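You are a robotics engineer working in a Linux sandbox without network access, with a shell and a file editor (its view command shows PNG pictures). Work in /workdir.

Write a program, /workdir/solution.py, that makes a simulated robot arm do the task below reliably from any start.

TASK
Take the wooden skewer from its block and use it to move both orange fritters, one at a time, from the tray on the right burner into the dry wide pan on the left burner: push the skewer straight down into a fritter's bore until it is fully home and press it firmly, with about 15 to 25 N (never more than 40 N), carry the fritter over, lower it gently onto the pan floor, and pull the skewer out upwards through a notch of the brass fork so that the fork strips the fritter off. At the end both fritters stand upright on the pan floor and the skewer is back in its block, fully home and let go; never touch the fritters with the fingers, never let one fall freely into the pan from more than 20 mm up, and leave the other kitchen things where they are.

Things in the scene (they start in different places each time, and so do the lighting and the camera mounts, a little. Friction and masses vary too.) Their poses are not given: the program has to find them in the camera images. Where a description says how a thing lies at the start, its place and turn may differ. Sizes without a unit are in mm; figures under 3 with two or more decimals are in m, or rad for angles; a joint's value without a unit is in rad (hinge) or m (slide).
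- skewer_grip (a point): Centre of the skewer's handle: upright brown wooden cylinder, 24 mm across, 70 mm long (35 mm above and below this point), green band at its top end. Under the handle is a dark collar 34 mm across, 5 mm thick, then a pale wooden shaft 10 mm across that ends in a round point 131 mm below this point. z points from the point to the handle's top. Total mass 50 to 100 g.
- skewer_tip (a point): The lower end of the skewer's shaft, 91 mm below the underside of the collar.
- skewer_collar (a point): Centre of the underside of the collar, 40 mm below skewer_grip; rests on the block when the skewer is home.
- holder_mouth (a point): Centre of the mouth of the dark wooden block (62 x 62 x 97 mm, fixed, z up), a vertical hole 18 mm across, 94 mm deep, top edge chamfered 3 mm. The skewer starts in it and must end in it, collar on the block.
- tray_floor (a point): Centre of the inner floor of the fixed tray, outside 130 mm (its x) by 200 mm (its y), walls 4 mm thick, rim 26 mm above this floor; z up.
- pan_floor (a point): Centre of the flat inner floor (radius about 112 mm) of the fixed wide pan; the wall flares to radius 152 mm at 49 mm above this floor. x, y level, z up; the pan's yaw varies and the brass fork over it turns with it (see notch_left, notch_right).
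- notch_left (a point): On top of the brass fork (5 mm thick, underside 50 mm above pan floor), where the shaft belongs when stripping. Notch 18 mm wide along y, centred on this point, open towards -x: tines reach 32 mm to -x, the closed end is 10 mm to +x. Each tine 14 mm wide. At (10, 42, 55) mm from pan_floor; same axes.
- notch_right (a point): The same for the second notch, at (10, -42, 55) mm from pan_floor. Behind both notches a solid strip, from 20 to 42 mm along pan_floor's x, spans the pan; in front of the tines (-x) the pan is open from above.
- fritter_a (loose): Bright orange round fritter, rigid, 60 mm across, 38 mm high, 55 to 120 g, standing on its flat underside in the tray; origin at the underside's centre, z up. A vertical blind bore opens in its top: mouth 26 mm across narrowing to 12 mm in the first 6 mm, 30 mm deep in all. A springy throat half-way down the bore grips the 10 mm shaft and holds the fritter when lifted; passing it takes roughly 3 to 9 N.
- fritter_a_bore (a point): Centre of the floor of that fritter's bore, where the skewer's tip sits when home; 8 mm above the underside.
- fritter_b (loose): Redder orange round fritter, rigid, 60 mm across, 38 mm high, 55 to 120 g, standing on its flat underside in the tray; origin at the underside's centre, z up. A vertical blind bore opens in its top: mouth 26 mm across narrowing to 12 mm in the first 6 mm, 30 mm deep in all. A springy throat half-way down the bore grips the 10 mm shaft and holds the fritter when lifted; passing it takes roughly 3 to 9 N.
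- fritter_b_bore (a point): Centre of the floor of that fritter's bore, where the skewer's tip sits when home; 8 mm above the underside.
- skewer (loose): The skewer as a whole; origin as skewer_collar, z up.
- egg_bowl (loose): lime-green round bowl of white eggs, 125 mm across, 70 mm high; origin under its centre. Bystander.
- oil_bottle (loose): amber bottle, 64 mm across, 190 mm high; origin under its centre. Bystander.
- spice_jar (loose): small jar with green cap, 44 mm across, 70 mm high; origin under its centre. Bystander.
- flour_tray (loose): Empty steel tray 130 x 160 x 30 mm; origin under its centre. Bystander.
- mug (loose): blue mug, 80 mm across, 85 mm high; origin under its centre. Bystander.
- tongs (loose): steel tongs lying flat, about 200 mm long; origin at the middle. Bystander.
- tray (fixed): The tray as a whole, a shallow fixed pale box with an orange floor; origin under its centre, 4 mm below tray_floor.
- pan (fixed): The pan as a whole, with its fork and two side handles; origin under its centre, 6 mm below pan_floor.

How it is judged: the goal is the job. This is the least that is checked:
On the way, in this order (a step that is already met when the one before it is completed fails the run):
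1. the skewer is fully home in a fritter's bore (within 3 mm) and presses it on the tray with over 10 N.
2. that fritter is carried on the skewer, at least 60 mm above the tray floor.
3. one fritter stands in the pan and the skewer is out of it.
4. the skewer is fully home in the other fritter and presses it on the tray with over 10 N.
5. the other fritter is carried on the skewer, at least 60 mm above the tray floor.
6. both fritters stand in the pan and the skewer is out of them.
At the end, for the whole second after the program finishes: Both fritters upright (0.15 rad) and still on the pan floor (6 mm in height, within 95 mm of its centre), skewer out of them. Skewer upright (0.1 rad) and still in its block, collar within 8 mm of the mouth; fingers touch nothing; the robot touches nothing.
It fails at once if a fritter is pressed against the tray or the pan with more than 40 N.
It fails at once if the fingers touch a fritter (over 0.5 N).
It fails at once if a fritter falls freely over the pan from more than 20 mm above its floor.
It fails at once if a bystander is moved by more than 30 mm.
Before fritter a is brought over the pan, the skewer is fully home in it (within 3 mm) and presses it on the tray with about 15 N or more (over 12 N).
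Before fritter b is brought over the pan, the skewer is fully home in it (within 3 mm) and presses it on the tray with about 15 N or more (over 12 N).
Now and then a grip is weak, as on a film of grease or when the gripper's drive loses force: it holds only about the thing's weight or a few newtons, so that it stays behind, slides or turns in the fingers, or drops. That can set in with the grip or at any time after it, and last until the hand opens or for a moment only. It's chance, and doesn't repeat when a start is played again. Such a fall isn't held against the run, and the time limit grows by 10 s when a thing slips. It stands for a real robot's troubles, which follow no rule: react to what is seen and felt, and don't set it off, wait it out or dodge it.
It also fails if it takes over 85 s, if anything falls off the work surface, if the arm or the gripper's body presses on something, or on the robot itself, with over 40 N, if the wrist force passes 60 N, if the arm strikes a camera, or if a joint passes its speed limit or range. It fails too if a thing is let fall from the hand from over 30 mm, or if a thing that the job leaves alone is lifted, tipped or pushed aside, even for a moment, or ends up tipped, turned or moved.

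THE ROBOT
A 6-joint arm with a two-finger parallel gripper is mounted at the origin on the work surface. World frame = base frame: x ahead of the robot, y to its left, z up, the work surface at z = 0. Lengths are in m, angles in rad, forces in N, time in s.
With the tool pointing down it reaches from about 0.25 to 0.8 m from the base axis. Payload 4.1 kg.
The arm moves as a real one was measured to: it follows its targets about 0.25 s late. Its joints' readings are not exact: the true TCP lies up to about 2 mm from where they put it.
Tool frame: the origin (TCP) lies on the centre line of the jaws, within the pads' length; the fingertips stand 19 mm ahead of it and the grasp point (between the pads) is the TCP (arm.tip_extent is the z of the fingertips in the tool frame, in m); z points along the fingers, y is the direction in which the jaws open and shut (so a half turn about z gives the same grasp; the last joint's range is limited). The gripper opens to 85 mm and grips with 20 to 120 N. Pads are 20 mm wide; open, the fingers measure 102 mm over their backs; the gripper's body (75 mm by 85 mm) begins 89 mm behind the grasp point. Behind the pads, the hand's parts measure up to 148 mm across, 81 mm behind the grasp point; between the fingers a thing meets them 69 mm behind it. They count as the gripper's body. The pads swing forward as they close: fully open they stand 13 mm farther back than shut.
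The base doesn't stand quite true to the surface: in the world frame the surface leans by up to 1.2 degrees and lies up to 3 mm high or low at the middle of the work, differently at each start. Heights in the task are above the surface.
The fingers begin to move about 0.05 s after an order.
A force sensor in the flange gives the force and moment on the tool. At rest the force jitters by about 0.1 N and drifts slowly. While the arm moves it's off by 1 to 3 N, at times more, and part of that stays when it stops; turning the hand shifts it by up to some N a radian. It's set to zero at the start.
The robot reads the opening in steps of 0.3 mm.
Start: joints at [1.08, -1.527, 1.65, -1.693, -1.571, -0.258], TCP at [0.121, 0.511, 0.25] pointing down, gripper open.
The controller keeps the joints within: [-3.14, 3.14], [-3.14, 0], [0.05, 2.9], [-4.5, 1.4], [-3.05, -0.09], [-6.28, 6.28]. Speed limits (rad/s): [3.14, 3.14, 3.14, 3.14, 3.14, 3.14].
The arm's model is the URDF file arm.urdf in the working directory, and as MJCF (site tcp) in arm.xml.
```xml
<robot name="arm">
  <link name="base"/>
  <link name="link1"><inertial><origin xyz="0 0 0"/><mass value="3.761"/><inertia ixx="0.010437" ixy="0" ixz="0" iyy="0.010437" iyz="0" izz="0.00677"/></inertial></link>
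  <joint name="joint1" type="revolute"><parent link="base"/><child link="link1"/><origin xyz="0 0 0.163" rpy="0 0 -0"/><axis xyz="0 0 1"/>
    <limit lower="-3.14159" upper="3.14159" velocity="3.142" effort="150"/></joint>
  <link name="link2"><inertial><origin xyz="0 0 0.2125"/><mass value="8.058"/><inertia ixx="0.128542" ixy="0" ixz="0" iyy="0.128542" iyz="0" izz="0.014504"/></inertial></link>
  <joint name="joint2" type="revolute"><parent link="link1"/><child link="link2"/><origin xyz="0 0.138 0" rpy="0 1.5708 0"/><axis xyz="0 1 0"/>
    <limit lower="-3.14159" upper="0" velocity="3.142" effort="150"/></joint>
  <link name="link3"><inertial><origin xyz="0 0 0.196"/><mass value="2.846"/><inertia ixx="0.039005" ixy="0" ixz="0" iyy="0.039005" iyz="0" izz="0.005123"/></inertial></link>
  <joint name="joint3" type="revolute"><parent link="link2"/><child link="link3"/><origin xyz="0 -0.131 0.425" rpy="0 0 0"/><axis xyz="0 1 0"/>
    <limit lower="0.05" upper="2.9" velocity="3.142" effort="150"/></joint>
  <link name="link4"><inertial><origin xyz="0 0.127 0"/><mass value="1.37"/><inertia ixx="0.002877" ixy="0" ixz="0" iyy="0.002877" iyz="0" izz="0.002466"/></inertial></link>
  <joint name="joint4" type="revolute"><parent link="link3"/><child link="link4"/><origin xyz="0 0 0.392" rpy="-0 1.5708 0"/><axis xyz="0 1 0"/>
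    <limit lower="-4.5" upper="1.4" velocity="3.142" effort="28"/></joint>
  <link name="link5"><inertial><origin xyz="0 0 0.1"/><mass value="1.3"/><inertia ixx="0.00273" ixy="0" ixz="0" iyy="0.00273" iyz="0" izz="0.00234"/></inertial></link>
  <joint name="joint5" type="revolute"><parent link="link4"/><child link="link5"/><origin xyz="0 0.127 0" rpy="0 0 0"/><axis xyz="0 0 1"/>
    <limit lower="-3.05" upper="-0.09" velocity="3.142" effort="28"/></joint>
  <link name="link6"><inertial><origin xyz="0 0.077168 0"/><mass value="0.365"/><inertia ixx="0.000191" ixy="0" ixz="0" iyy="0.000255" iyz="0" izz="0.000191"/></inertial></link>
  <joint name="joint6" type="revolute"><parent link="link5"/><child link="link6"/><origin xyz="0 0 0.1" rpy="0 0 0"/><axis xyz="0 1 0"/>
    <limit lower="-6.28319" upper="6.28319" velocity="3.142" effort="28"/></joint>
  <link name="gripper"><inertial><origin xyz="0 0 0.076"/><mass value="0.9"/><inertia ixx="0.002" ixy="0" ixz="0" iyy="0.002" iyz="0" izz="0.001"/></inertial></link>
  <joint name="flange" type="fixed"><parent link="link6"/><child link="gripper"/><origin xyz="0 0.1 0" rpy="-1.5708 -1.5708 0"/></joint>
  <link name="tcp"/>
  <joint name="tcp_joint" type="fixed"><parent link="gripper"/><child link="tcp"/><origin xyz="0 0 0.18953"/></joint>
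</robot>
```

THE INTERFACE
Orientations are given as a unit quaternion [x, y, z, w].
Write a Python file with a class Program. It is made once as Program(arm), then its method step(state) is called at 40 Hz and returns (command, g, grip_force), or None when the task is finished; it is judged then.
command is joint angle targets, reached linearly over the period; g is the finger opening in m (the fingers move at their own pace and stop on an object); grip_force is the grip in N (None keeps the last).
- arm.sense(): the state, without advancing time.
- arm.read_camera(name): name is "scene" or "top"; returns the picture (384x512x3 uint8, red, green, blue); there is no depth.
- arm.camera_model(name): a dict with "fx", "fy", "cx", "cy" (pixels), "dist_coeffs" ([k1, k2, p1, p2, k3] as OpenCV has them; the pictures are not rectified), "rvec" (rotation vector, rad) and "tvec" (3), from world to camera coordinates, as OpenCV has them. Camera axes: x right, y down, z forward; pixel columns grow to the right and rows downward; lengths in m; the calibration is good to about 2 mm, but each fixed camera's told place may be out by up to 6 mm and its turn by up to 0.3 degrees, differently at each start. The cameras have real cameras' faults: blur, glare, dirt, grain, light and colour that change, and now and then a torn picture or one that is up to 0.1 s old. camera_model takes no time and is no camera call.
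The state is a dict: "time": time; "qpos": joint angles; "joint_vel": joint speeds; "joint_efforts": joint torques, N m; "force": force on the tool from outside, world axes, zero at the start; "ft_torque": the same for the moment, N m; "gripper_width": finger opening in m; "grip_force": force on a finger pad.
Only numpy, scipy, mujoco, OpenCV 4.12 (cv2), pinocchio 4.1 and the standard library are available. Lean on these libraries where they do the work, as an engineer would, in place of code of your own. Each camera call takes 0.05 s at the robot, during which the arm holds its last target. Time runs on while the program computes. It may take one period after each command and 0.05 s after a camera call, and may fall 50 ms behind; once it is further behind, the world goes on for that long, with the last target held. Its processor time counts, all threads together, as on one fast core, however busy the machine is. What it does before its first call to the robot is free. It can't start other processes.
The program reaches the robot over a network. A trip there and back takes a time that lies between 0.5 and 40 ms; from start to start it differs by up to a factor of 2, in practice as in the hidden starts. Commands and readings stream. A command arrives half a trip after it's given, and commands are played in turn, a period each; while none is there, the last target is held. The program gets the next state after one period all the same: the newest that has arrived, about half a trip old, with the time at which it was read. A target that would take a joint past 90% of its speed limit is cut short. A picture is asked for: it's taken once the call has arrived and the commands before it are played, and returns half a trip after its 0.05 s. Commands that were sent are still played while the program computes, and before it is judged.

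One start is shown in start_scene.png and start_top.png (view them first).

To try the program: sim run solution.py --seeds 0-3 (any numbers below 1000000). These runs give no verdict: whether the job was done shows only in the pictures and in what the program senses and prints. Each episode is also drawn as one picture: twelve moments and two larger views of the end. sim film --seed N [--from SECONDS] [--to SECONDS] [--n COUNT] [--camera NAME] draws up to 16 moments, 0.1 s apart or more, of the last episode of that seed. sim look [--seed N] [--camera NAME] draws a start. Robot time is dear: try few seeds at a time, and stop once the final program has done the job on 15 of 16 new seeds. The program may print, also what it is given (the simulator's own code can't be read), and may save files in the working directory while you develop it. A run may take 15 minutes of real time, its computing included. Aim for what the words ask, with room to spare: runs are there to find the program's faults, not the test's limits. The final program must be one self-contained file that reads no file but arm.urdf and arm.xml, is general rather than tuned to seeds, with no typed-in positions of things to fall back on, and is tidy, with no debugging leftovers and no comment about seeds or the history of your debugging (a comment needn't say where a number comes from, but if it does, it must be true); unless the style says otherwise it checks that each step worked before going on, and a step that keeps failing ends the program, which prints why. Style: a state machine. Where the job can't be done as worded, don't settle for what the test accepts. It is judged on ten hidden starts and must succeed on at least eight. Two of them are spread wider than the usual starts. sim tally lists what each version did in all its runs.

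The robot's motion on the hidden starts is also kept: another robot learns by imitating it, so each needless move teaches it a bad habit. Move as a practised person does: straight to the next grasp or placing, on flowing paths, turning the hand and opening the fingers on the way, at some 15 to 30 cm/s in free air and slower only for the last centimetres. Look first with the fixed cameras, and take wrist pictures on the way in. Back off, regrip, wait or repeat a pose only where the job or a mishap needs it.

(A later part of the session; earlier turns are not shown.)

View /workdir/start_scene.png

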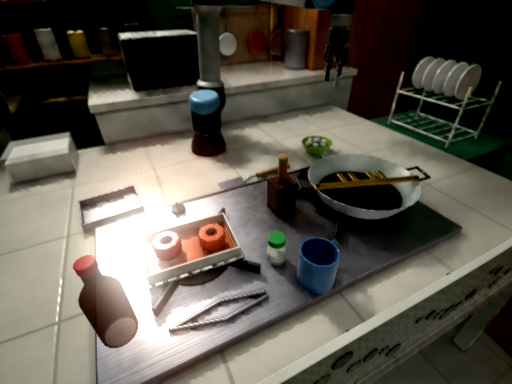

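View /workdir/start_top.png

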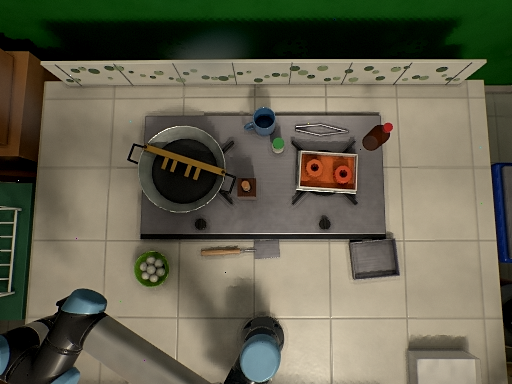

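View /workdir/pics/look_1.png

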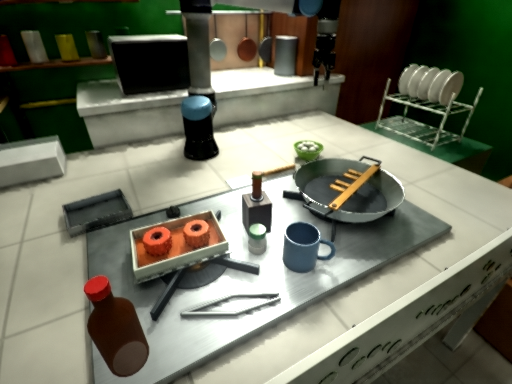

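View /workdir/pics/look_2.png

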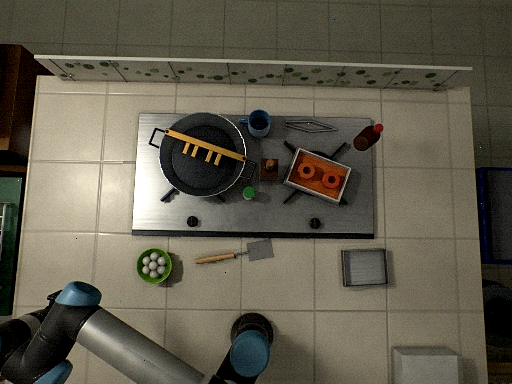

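```bash
cd /workdir; mkdir -p data; cat > grab.py <<'E'
import numpy as np, pickle, glob, time
class Program:
    def __init__(s, arm):
        s.arm=arm
    def step(s, st):
        a=s.arm
        d={'cam':{n:a.camera_model(n) for n in('scene','top')},'img':{'scene':[],'top':[]},'st':st}
        for i in range(5):
            for n in('scene','top'): d['img'][n].append(a.read_camera(n))
        print(st, a.sense()['time'], a.tip_extent, [x for x in dir(a) if x[0]!='_'])
        print(d['cam'])
        pickle.dump(d,open('/workdir/data/d_%f.pkl'%time.time(),'wb'))
        return None
E
time sim run grab.py --seeds 0-1; ls data pics
```

```text
seed 0: ran (1.82 s)
  peaks (forces smoothed over 0.04 s; joint_speed as a share of its limit): {'wrist_N': 0.04, 'joint_speed': 0.0}
  printed:
    {'time': 0.0, 'qpos': array([ 1.079892, -1.527108,  1.649616, -1.6932  , -1.5708  , -0.25812 ]), 'joint_vel': array([ 0.00144094, -0.00074269, -0.00273557, -0.00147072, -0.00168331,
           -0.00066984]), 'joint_efforts': array([ 9.68332351e-03, -2.52814056e+01, -2.29284752e+01, -2.50729345e+00,
           -2.52391979e-02,  1.53549063e-03]), 'force': array([0., 0., 0.]), 'ft_torque': array([-7.69815879e-05, -1.08315554e-03,  6.55212048e-04]), 'grip_force': 0.0, 'gripper_width': 0.08539799999999999} 0.5167 0.019 ['MotionError', 'camera_model', 'read_camera', 'sense', 'tip_extent']
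    {'scene': {'fx': 270.992, 'fy': 270.25600000000003, 'cx': 253.12399999999997, 'cy': 185.908, 'dist_coeffs': array([ 0.057, -0.05 ,  0.   ,  0.   ,  0.   ]), 'rvec': array([ 1.90693664,  1.19727713, -0.60440976]), 'tvec': array([-0.19832326, -0.1679838 ,  1.18507556])}, 'top': {'fx': 345.12, 'fy': 344.74666666666667, 'cx': 263.21733333333333, 'cy': 191.98, 'dist_coeffs': array([-5.457e-02,  6.415e-02,  2.800e-04, -1.000e-05, -2.073e-02]), 'rvec': array([ 2.1463343 , -2.16333697,  0.1213075 ]), 'tvec': array([-0.02877745,  0.5089908 ,  1.19712721])}}
seed 1: ran (1.82 s)
  peaks (forces smoothed over 0.04 s; joint_speed as a share of its limit): {'wrist_N': 0.02, 'joint_speed': 0.0}
  printed:
    {'time': 0.0, 'qpos': array([ 1.079904, -1.527096,  1.649604, -1.6932  , -1.5708  , -0.258096]), 'joint_vel': array([-0.00051357,  0.00047322, -0.00235566, -0.0001463 ,  0.00268129,
            0.00278195]), 'joint_efforts': array([-5.02176759e-01, -2.45299673e+01, -2.30026015e+01, -2.53758913e+00,
           -3.53259589e-02,  3.65396243e-03]), 'force': array([0., 0., 0.]), 'ft_torque': array([0.01255439, 0.00836911, 0.00473063]), 'grip_force': 0.0, 'gripper_width': 0.08539799999999999} 0.5167 0.019 ['MotionError', 'camera_model', 'read_camera', 'sense', 'tip_extent']
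    {'scene': {'fx': 270.992, 'fy': 270.25600000000003, 'cx': 253.12399999999997, 'cy': 185.908, 'dist_coeffs': array([ 0.057, -0.05 ,  0.   ,  0.   ,  0.   ]), 'rvec': array([ 1.88458116,  1.12333196, -0.62477978]), 'tvec': array([-0.22395473, -0.14189024,  1.176648  ])}, 'top': {'fx': 345.12, 'fy': 344.74666666666667, 'cx': 263.21733333333333, 'cy': 191.98, 'dist_coeffs': array([-5.457e-02,  6.415e-02,  2.800e-04, -1.000e-05, -2.073e-02]), 'rvec': array([ 2.1403437 , -2.18398161,  0.12274118]), 'tvec': array([-0.00726068,  0.50599558,  1.22051822])}}
2 run
data:
d_1799218537.978749.pkl
d_1799218541.599417.pkl

pics:
look_1.png
look_2.png

real	0m19.154s
user	0m0.071s
sys	0m0.008s
```

```bash
cd /workdir; sed -i '/print(/d' grab.py; sim run grab.py --seeds 2-19 | grep -c ran; i=0; for f in $(ls data/d_*); do mv $f data/s$i.pkl; i=$((i+1)); done; ls data
cat > mont.py <<'E'
import pickle,cv2,numpy as np
D=[pickle.load(open(f'data/s{i}.pkl','rb')) for i in range(20)]
for n,(x0,x1,y0,y1) in (('top',(110,410,90,250)),('scene',(90,450,120,320))):
  for k in range(2):
    ims=[cv2.resize(d['img'][n][0][y0:y1,x0:x1,::-1],None,fx=2.2 if n=='top' else 1.85,fy=2.2 if n=='top' else 1.85,interpolation=cv2.INTER_CUBIC) for d in D[k*10:k*10+10]]
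    ims+= [ims[0]*0]*2
    cv2.imwrite(f'pics/m_{n}{k}.png',np.vstack([np.hstack(ims[i:i+3]) for i in range(0,12,3)]))
for n in('top','scene'):
  for d in D[:4]:
    c=d['cam'][n];R=cv2.Rodrigues(c['rvec'])[0];print(n,-R.T@c['tvec'])
E
python mont.py
```

View /workdir/pics/m_top0.png

View /workdir/pics/m_scene0.png

View /workdir/pics/m_top1.png

View /workdir/pics/m_scene1.png

```text
18
s0.pkl
s1.pkl
s10.pkl
s11.pkl
s12.pkl
s13.pkl
s14.pkl
s15.pkl
s16.pkl
s17.pkl
s18.pkl
s19.pkl
s2.pkl
s3.pkl
s4.pkl
s5.pkl
s6.pkl
s7.pkl
s8.pkl
s9.pkl
top [ 0.3634371  -0.01695664  1.27018696]
top [ 0.36034849 -0.0428312   1.24953103]
top [ 0.34936161 -0.01905541  1.27240762]
top [ 0.34162514 -0.02551282  1.26918099]
scene [ 1.05149418 -0.31340985  0.50092248]
scene [ 1.04053678 -0.29866417  0.54775695]
scene [ 1.05776947 -0.29378603  0.53176032]
scene [ 1.04818272 -0.30493204  0.54257131]
```

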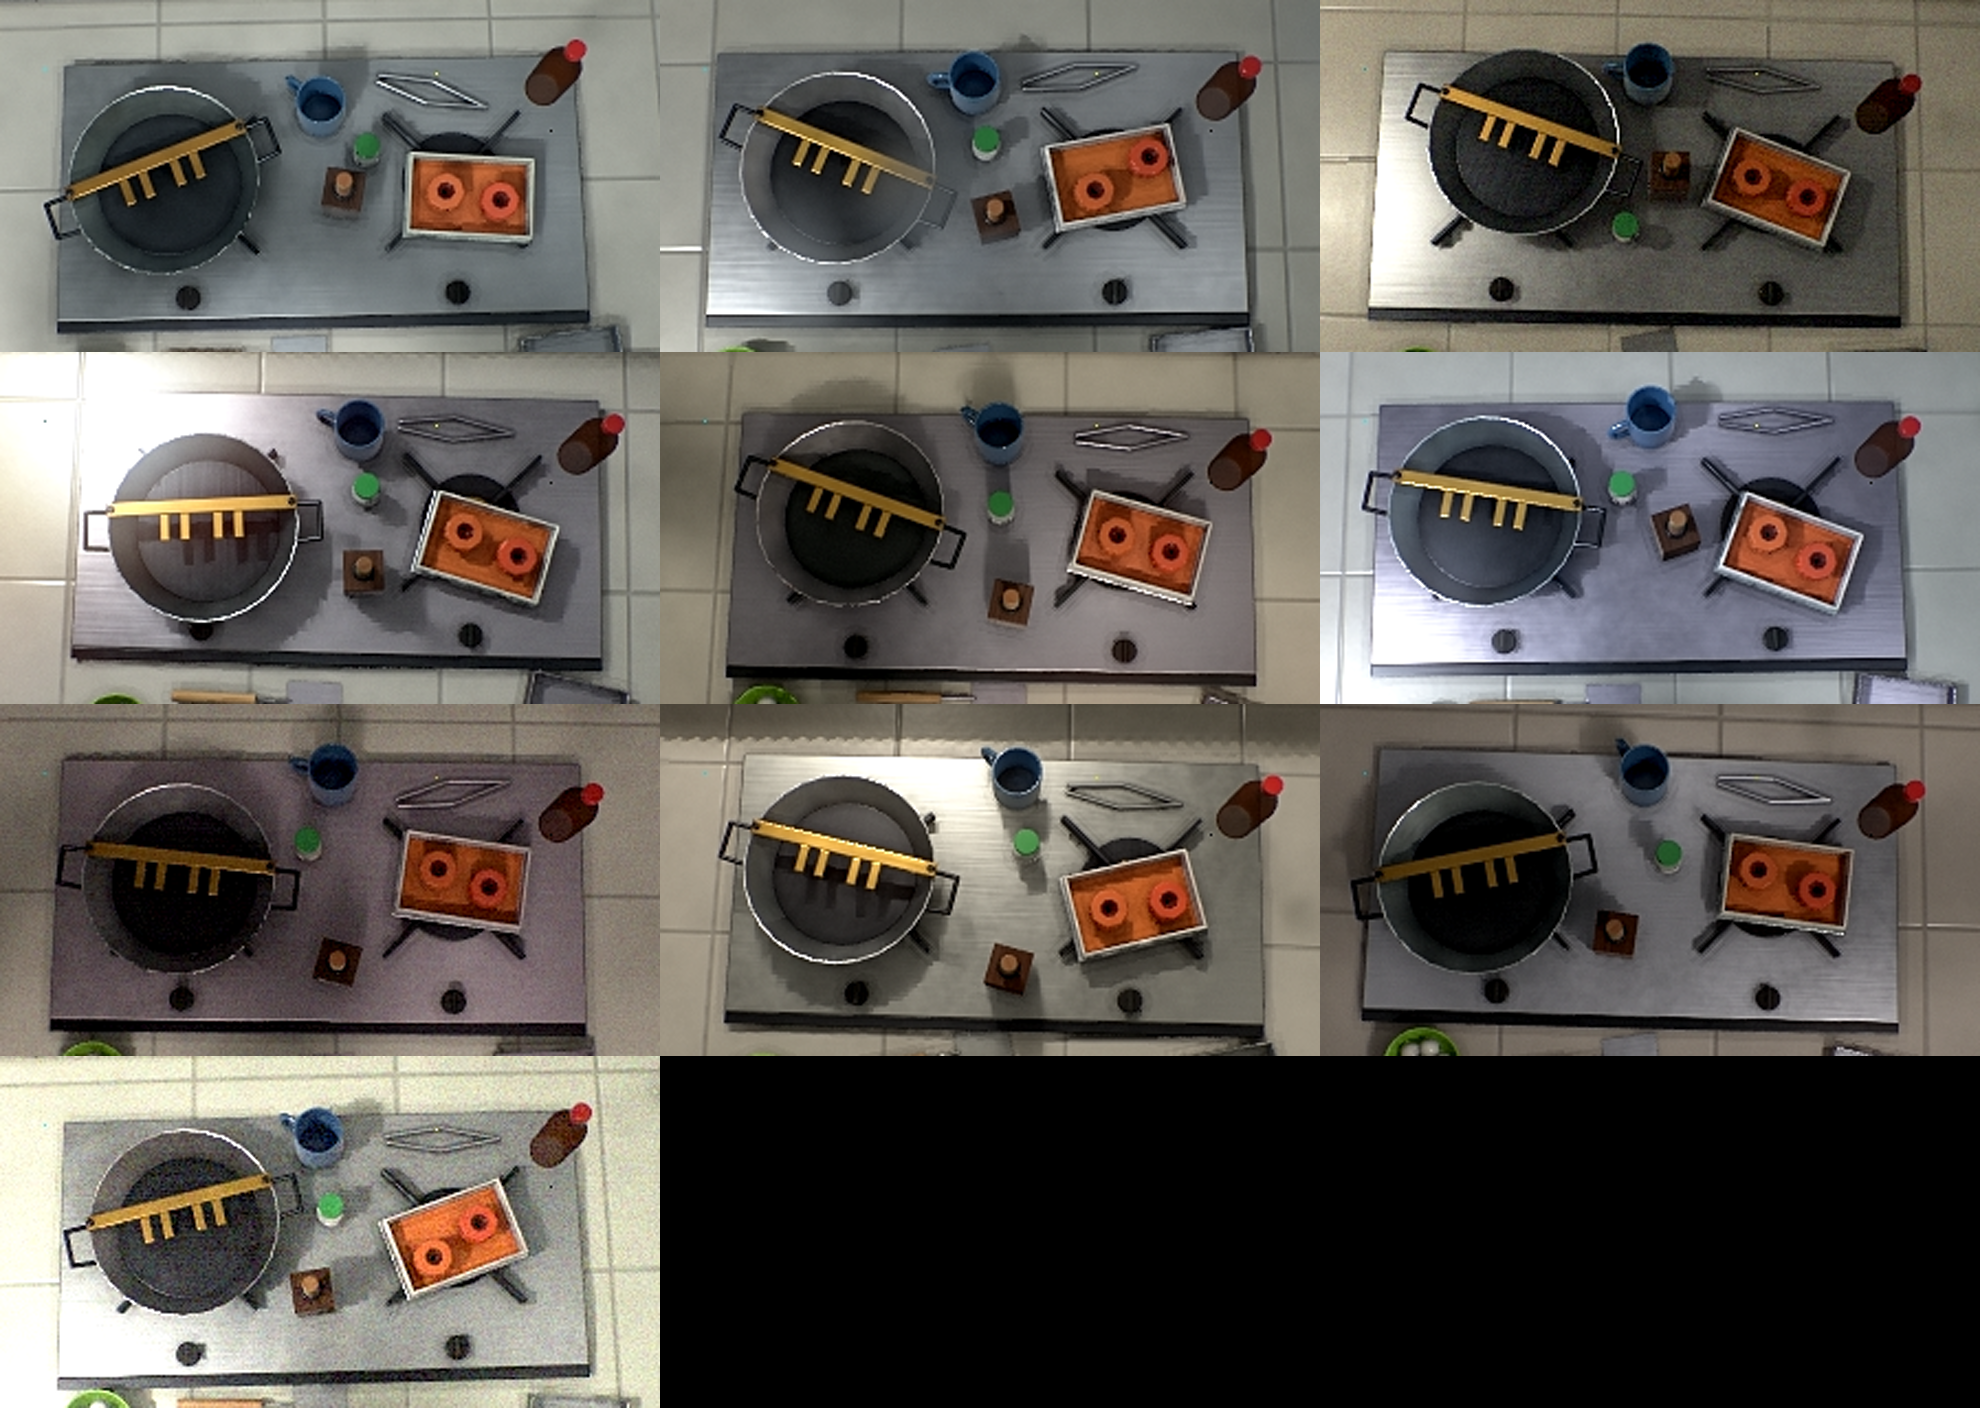

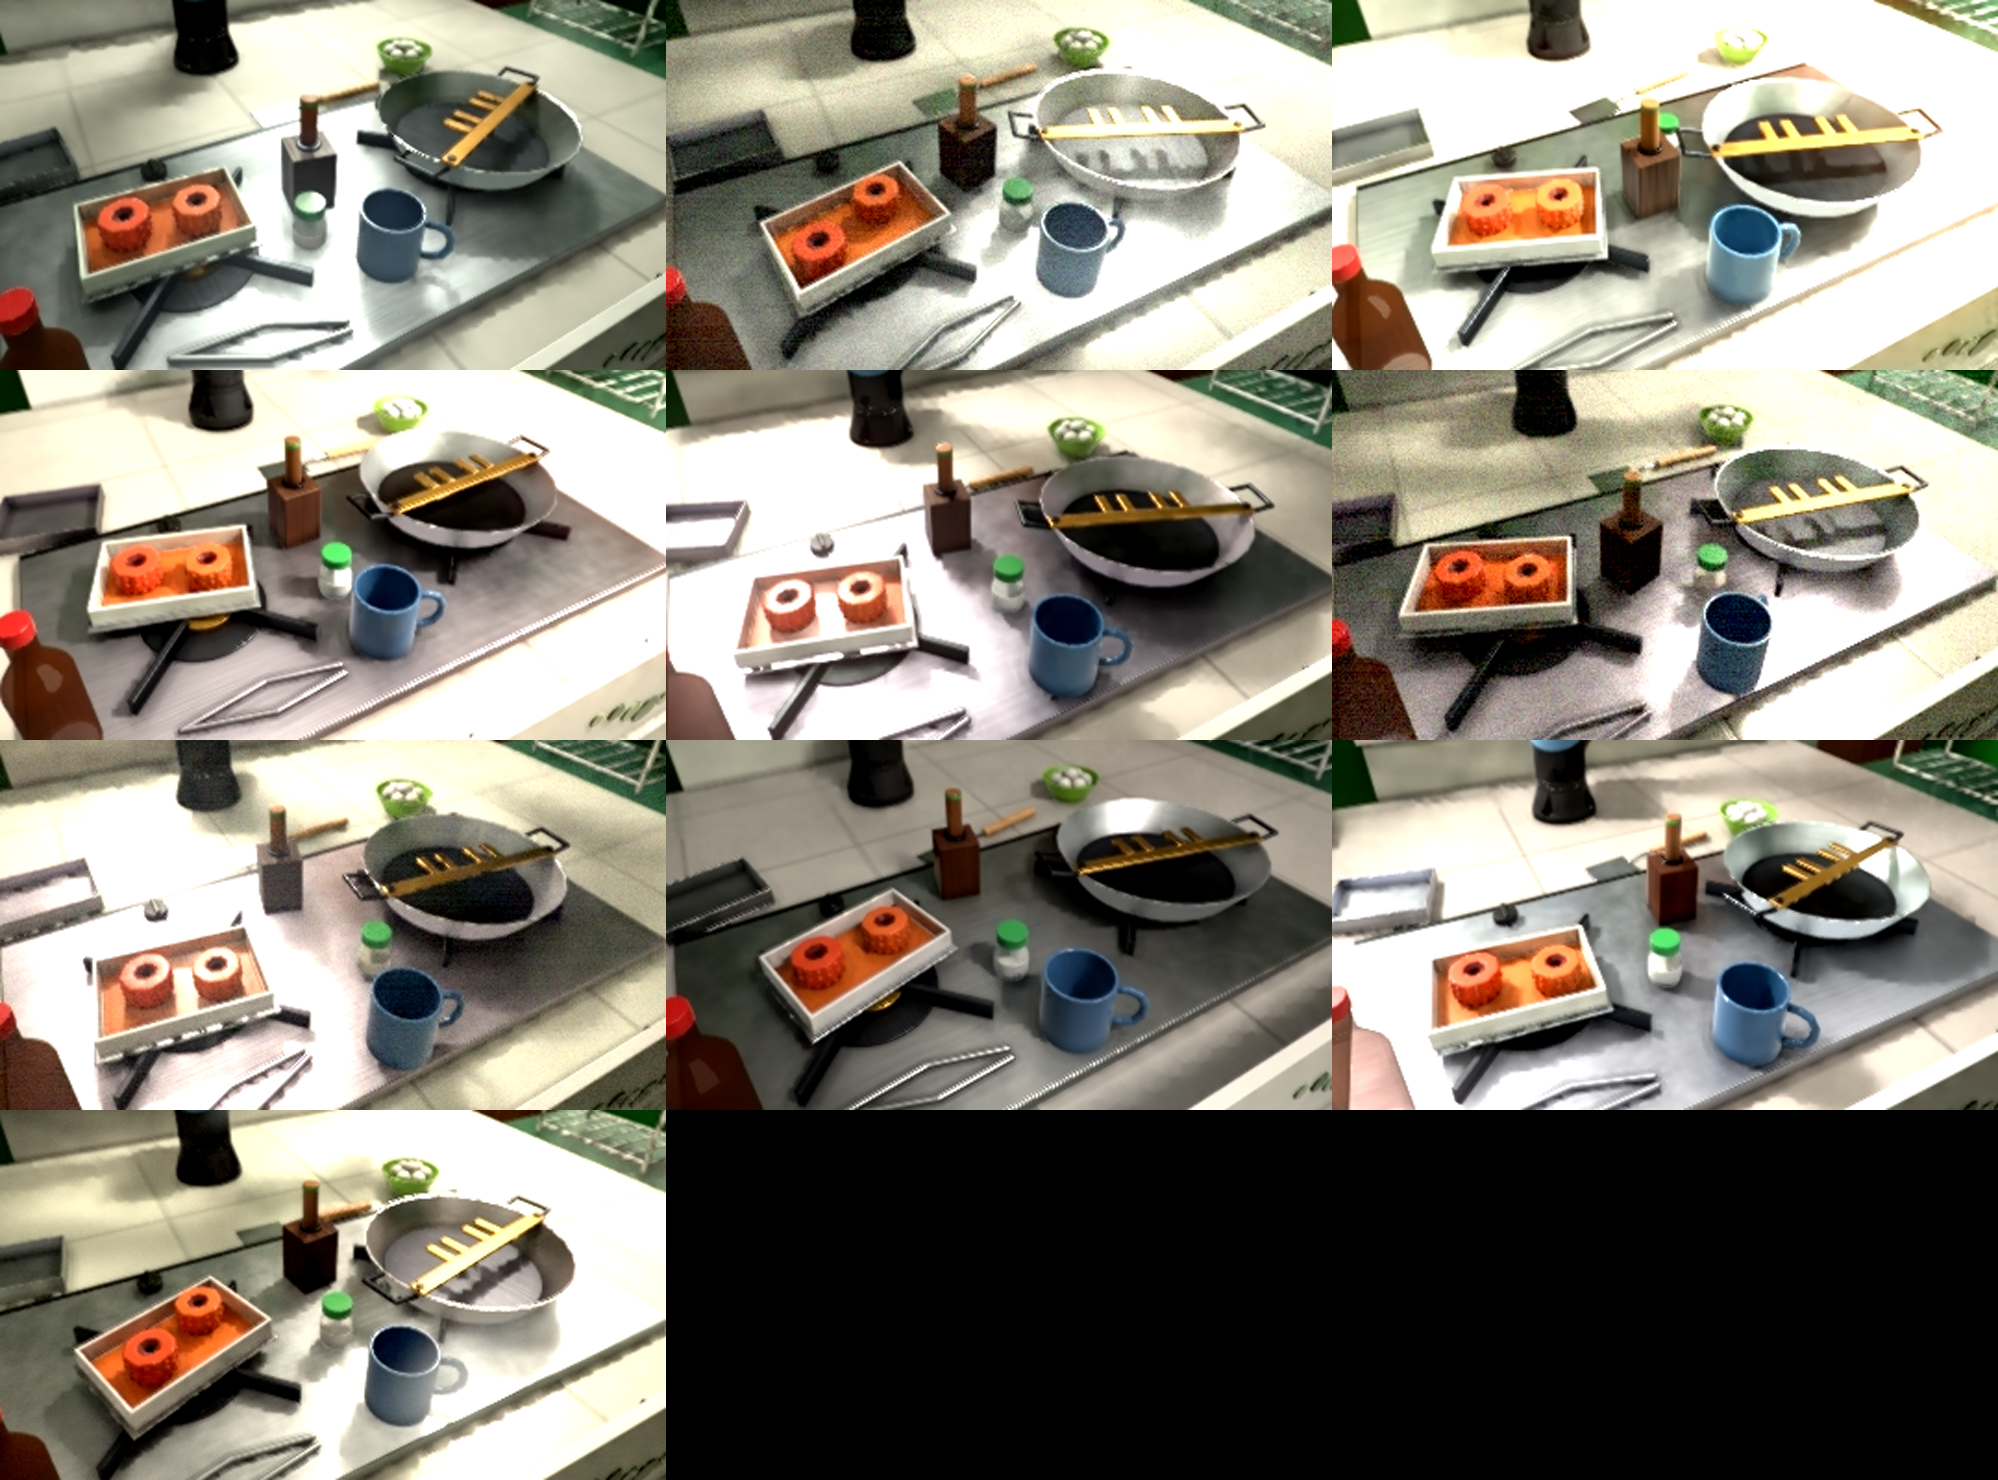

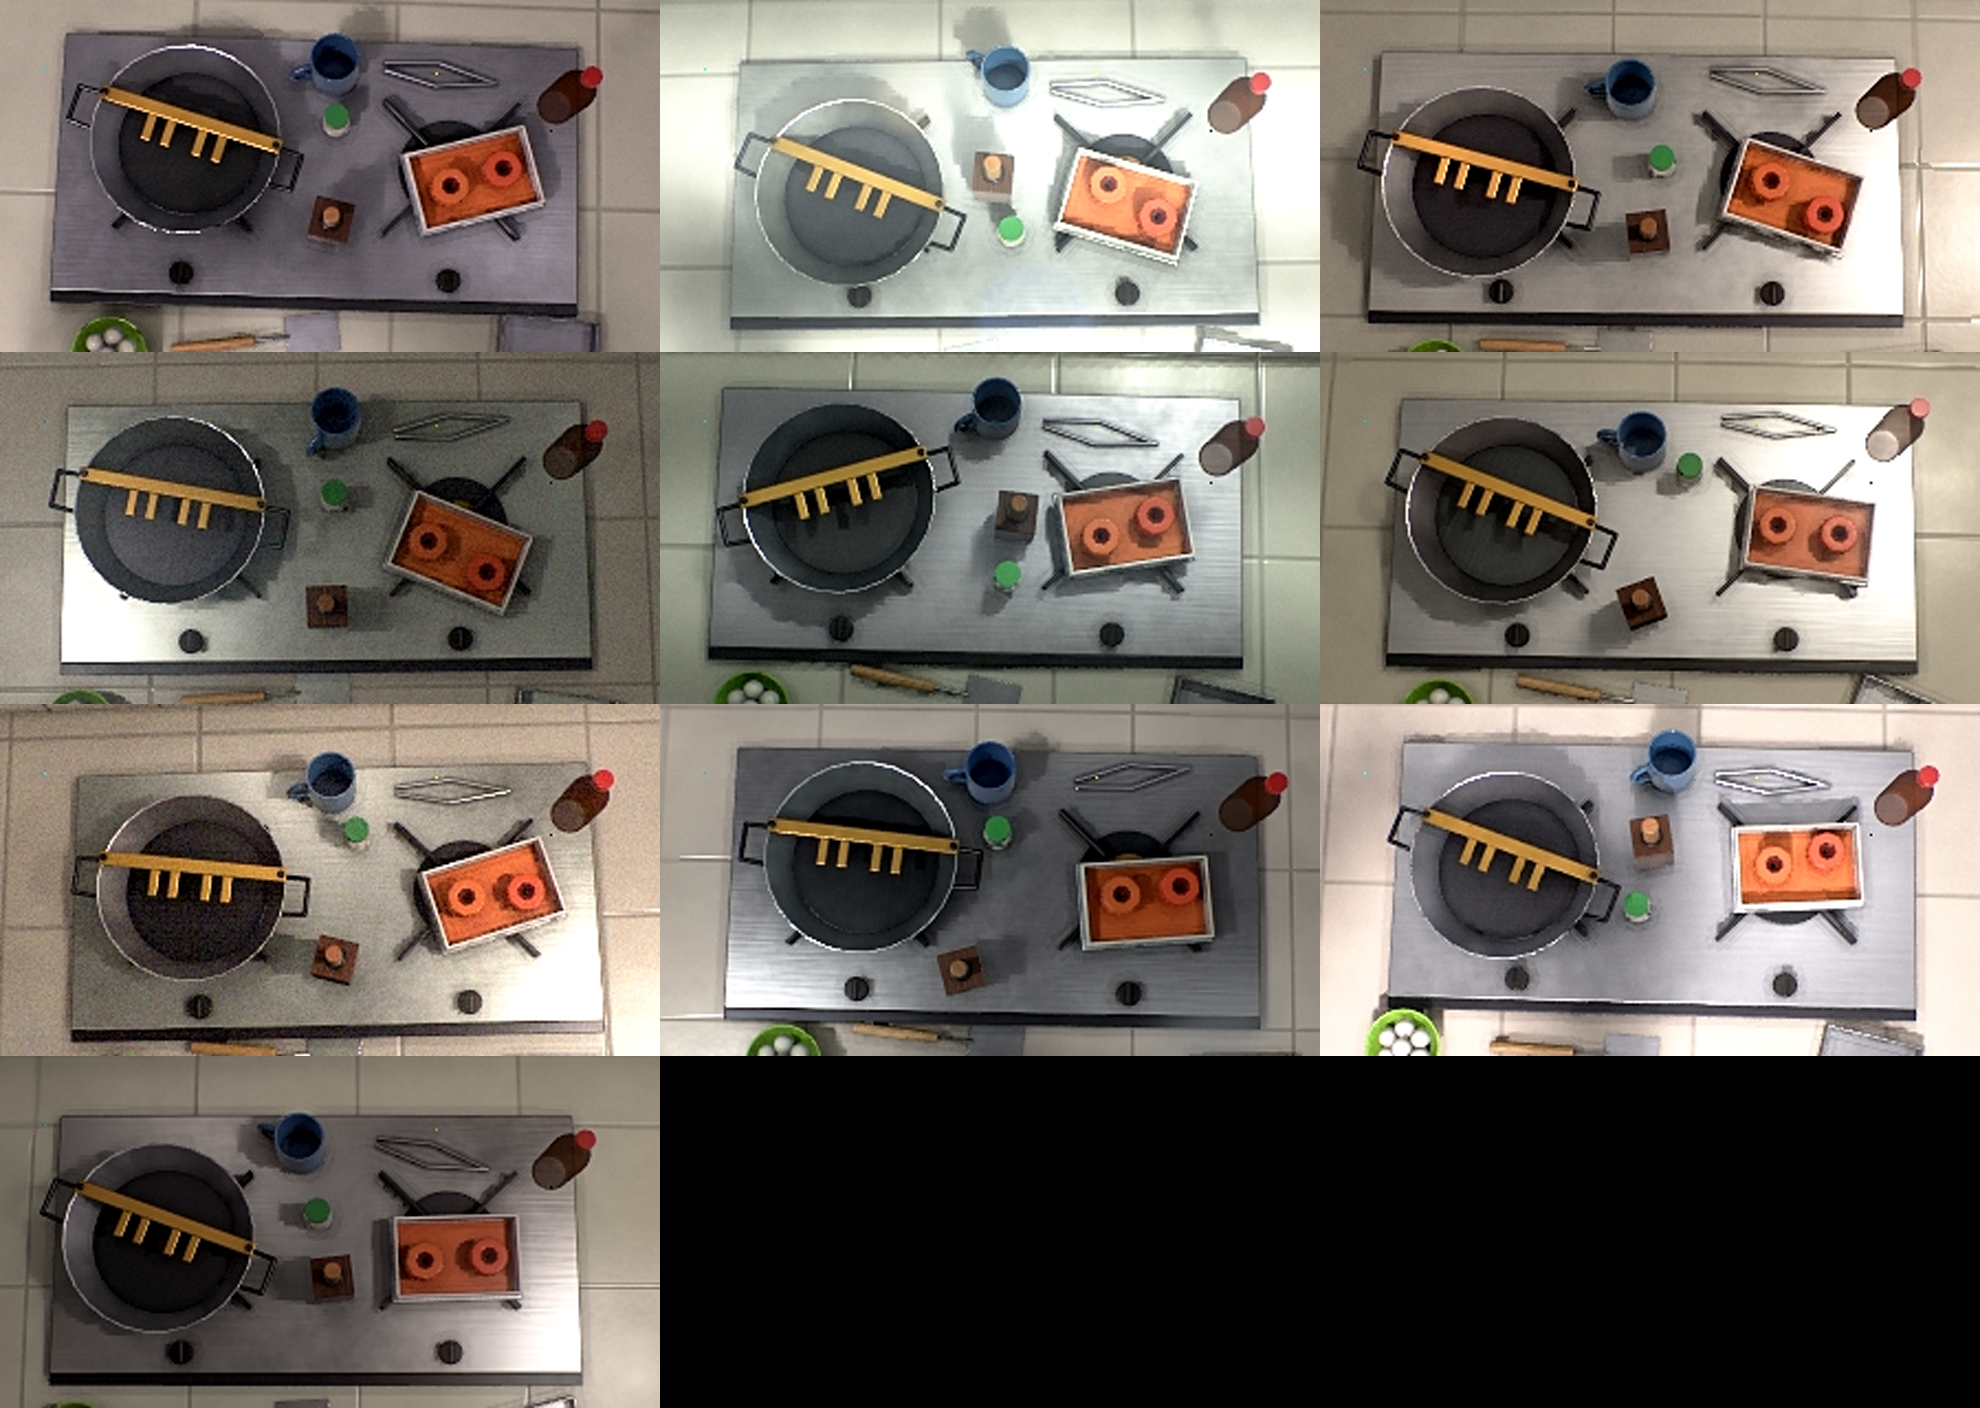

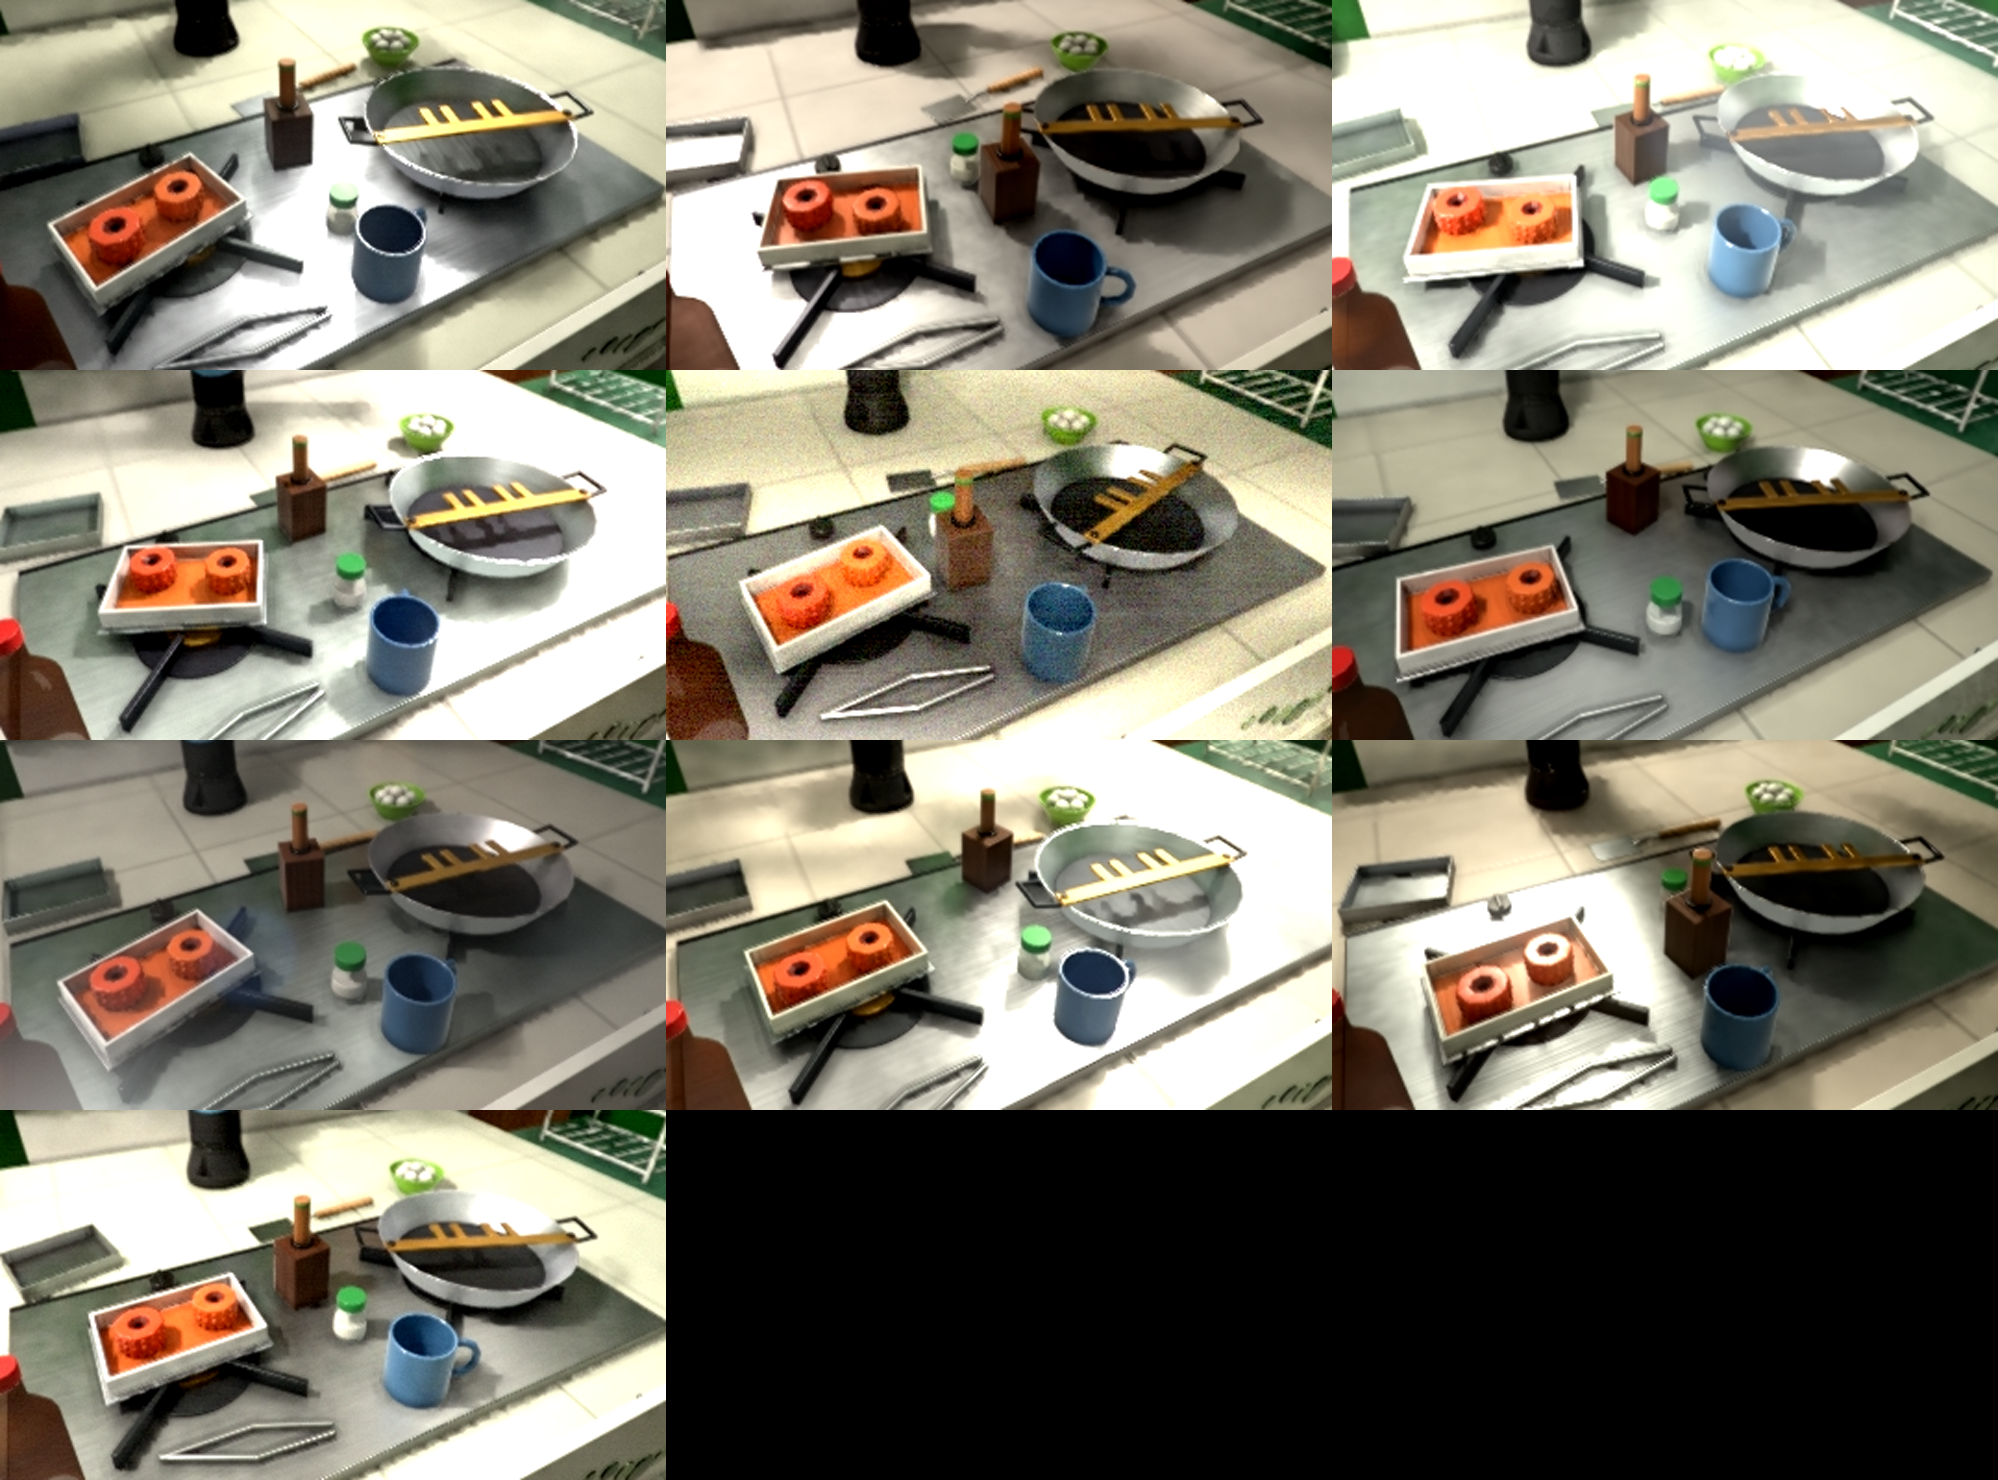

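```bash
cd /workdir; cat > mont.py <<'E'
import pickle,cv2,numpy as np
D=[pickle.load(open(f'data/s{i}.pkl','rb')) for i in range(20)]
def med(d,n): return np.median(np.array(d['img'][n]),0).astype('uint8')[...,::-1]
rows=[]
for i in (0,11,6):
    a=cv2.resize(med(D[i],'top')[140:220,230:370],None,fx=7,fy=7,interpolation=cv2.INTER_CUBIC)
    b=cv2.resize(med(D[i],'scene')[160:272,110:306],None,fx=5,fy=5,interpolation=cv2.INTER_CUBIC)
    rows.append(np.hstack([a,b]))
cv2.imwrite('pics/z.png',np.vstack(rows))
for d in D:
  print([[round(float(np.abs(d['img'][n][k][...,::-1].astype(float)-med(d,n)).mean()),1) for k in range(5)] for n in('top','scene')])
E
python mont.py
```

View /workdir/pics/z.png

```text
[[0.7, 2.7, 0.7, 1.0, 12.7], [5.9, 1.6, 1.3, 73.5, 31.0]]
[[0.6, 0.6, 0.7, 35.9, 0.6], [10.9, 9.4, 8.1, 9.6, 10.9]]
[[4.2, 3.7, 12.5, 3.5, 5.2], [39.0, 15.1, 2.0, 2.1, 1.7]]
[[12.0, 1.3, 10.7, 1.3, 1.3], [4.2, 2.3, 27.1, 3.4, 2.9]]
[[4.7, 1.9, 7.8, 1.7, 4.3], [3.6, 4.6, 28.2, 5.1, 4.6]]
[[8.2, 0.5, 0.5, 0.5, 0.5], [5.3, 4.8, 16.1, 5.1, 4.8]]
[[9.6, 3.5, 3.9, 2.9, 4.5], [2.8, 2.8, 21.8, 12.4, 2.8]]
[[10.0, 5.0, 10.0, 24.1, 0.0], [0.5, 0.4, 18.3, 1.1, 10.7]]
[[6.0, 3.2, 2.2, 1.1, 4.4], [7.1, 60.3, 22.6, 0.0, 16.6]]
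[[7.4, 12.3, 5.1, 5.0, 11.8], [0.1, 10.5, 3.6, 6.0, 16.1]]
[[1.8, 1.3, 1.3, 13.3, 1.4], [6.4, 0.7, 0.7, 0.7, 0.7]]
[[22.4, 14.9, 7.9, 8.5, 12.2], [4.4, 0.2, 0.2, 0.2, 2.7]]
[[1.1, 1.1, 28.1, 1.1, 1.1], [21.9, 63.0, 0.9, 0.2, 0.9]]
[[6.2, 3.2, 3.2, 3.2, 3.2], [1.0, 1.0, 7.0, 1.0, 1.0]]
[[14.7, 5.9, 16.3, 5.0, 13.5], [16.5, 13.9, 13.2, 13.9, 16.6]]
[[20.6, 11.0, 1.3, 0.4, 6.1], [2.3, 38.3, 1.6, 63.6, 69.0]]
[[22.4, 9.4, 3.1, 3.0, 3.0], [27.6, 2.0, 13.8, 0.9, 1.1]]
[[6.7, 3.8, 3.9, 3.1, 3.5], [14.4, 20.3, 7.3, 0.9, 1.1]]
[[1.0, 1.0, 1.1, 1.0, 1.0], [1.8, 6.2, 27.0, 21.5, 8.1]]
[[0.5, 9.9, 0.5, 0.5, 16.5], [1.1, 1.8, 1.1, 25.5, 1.1]]
```

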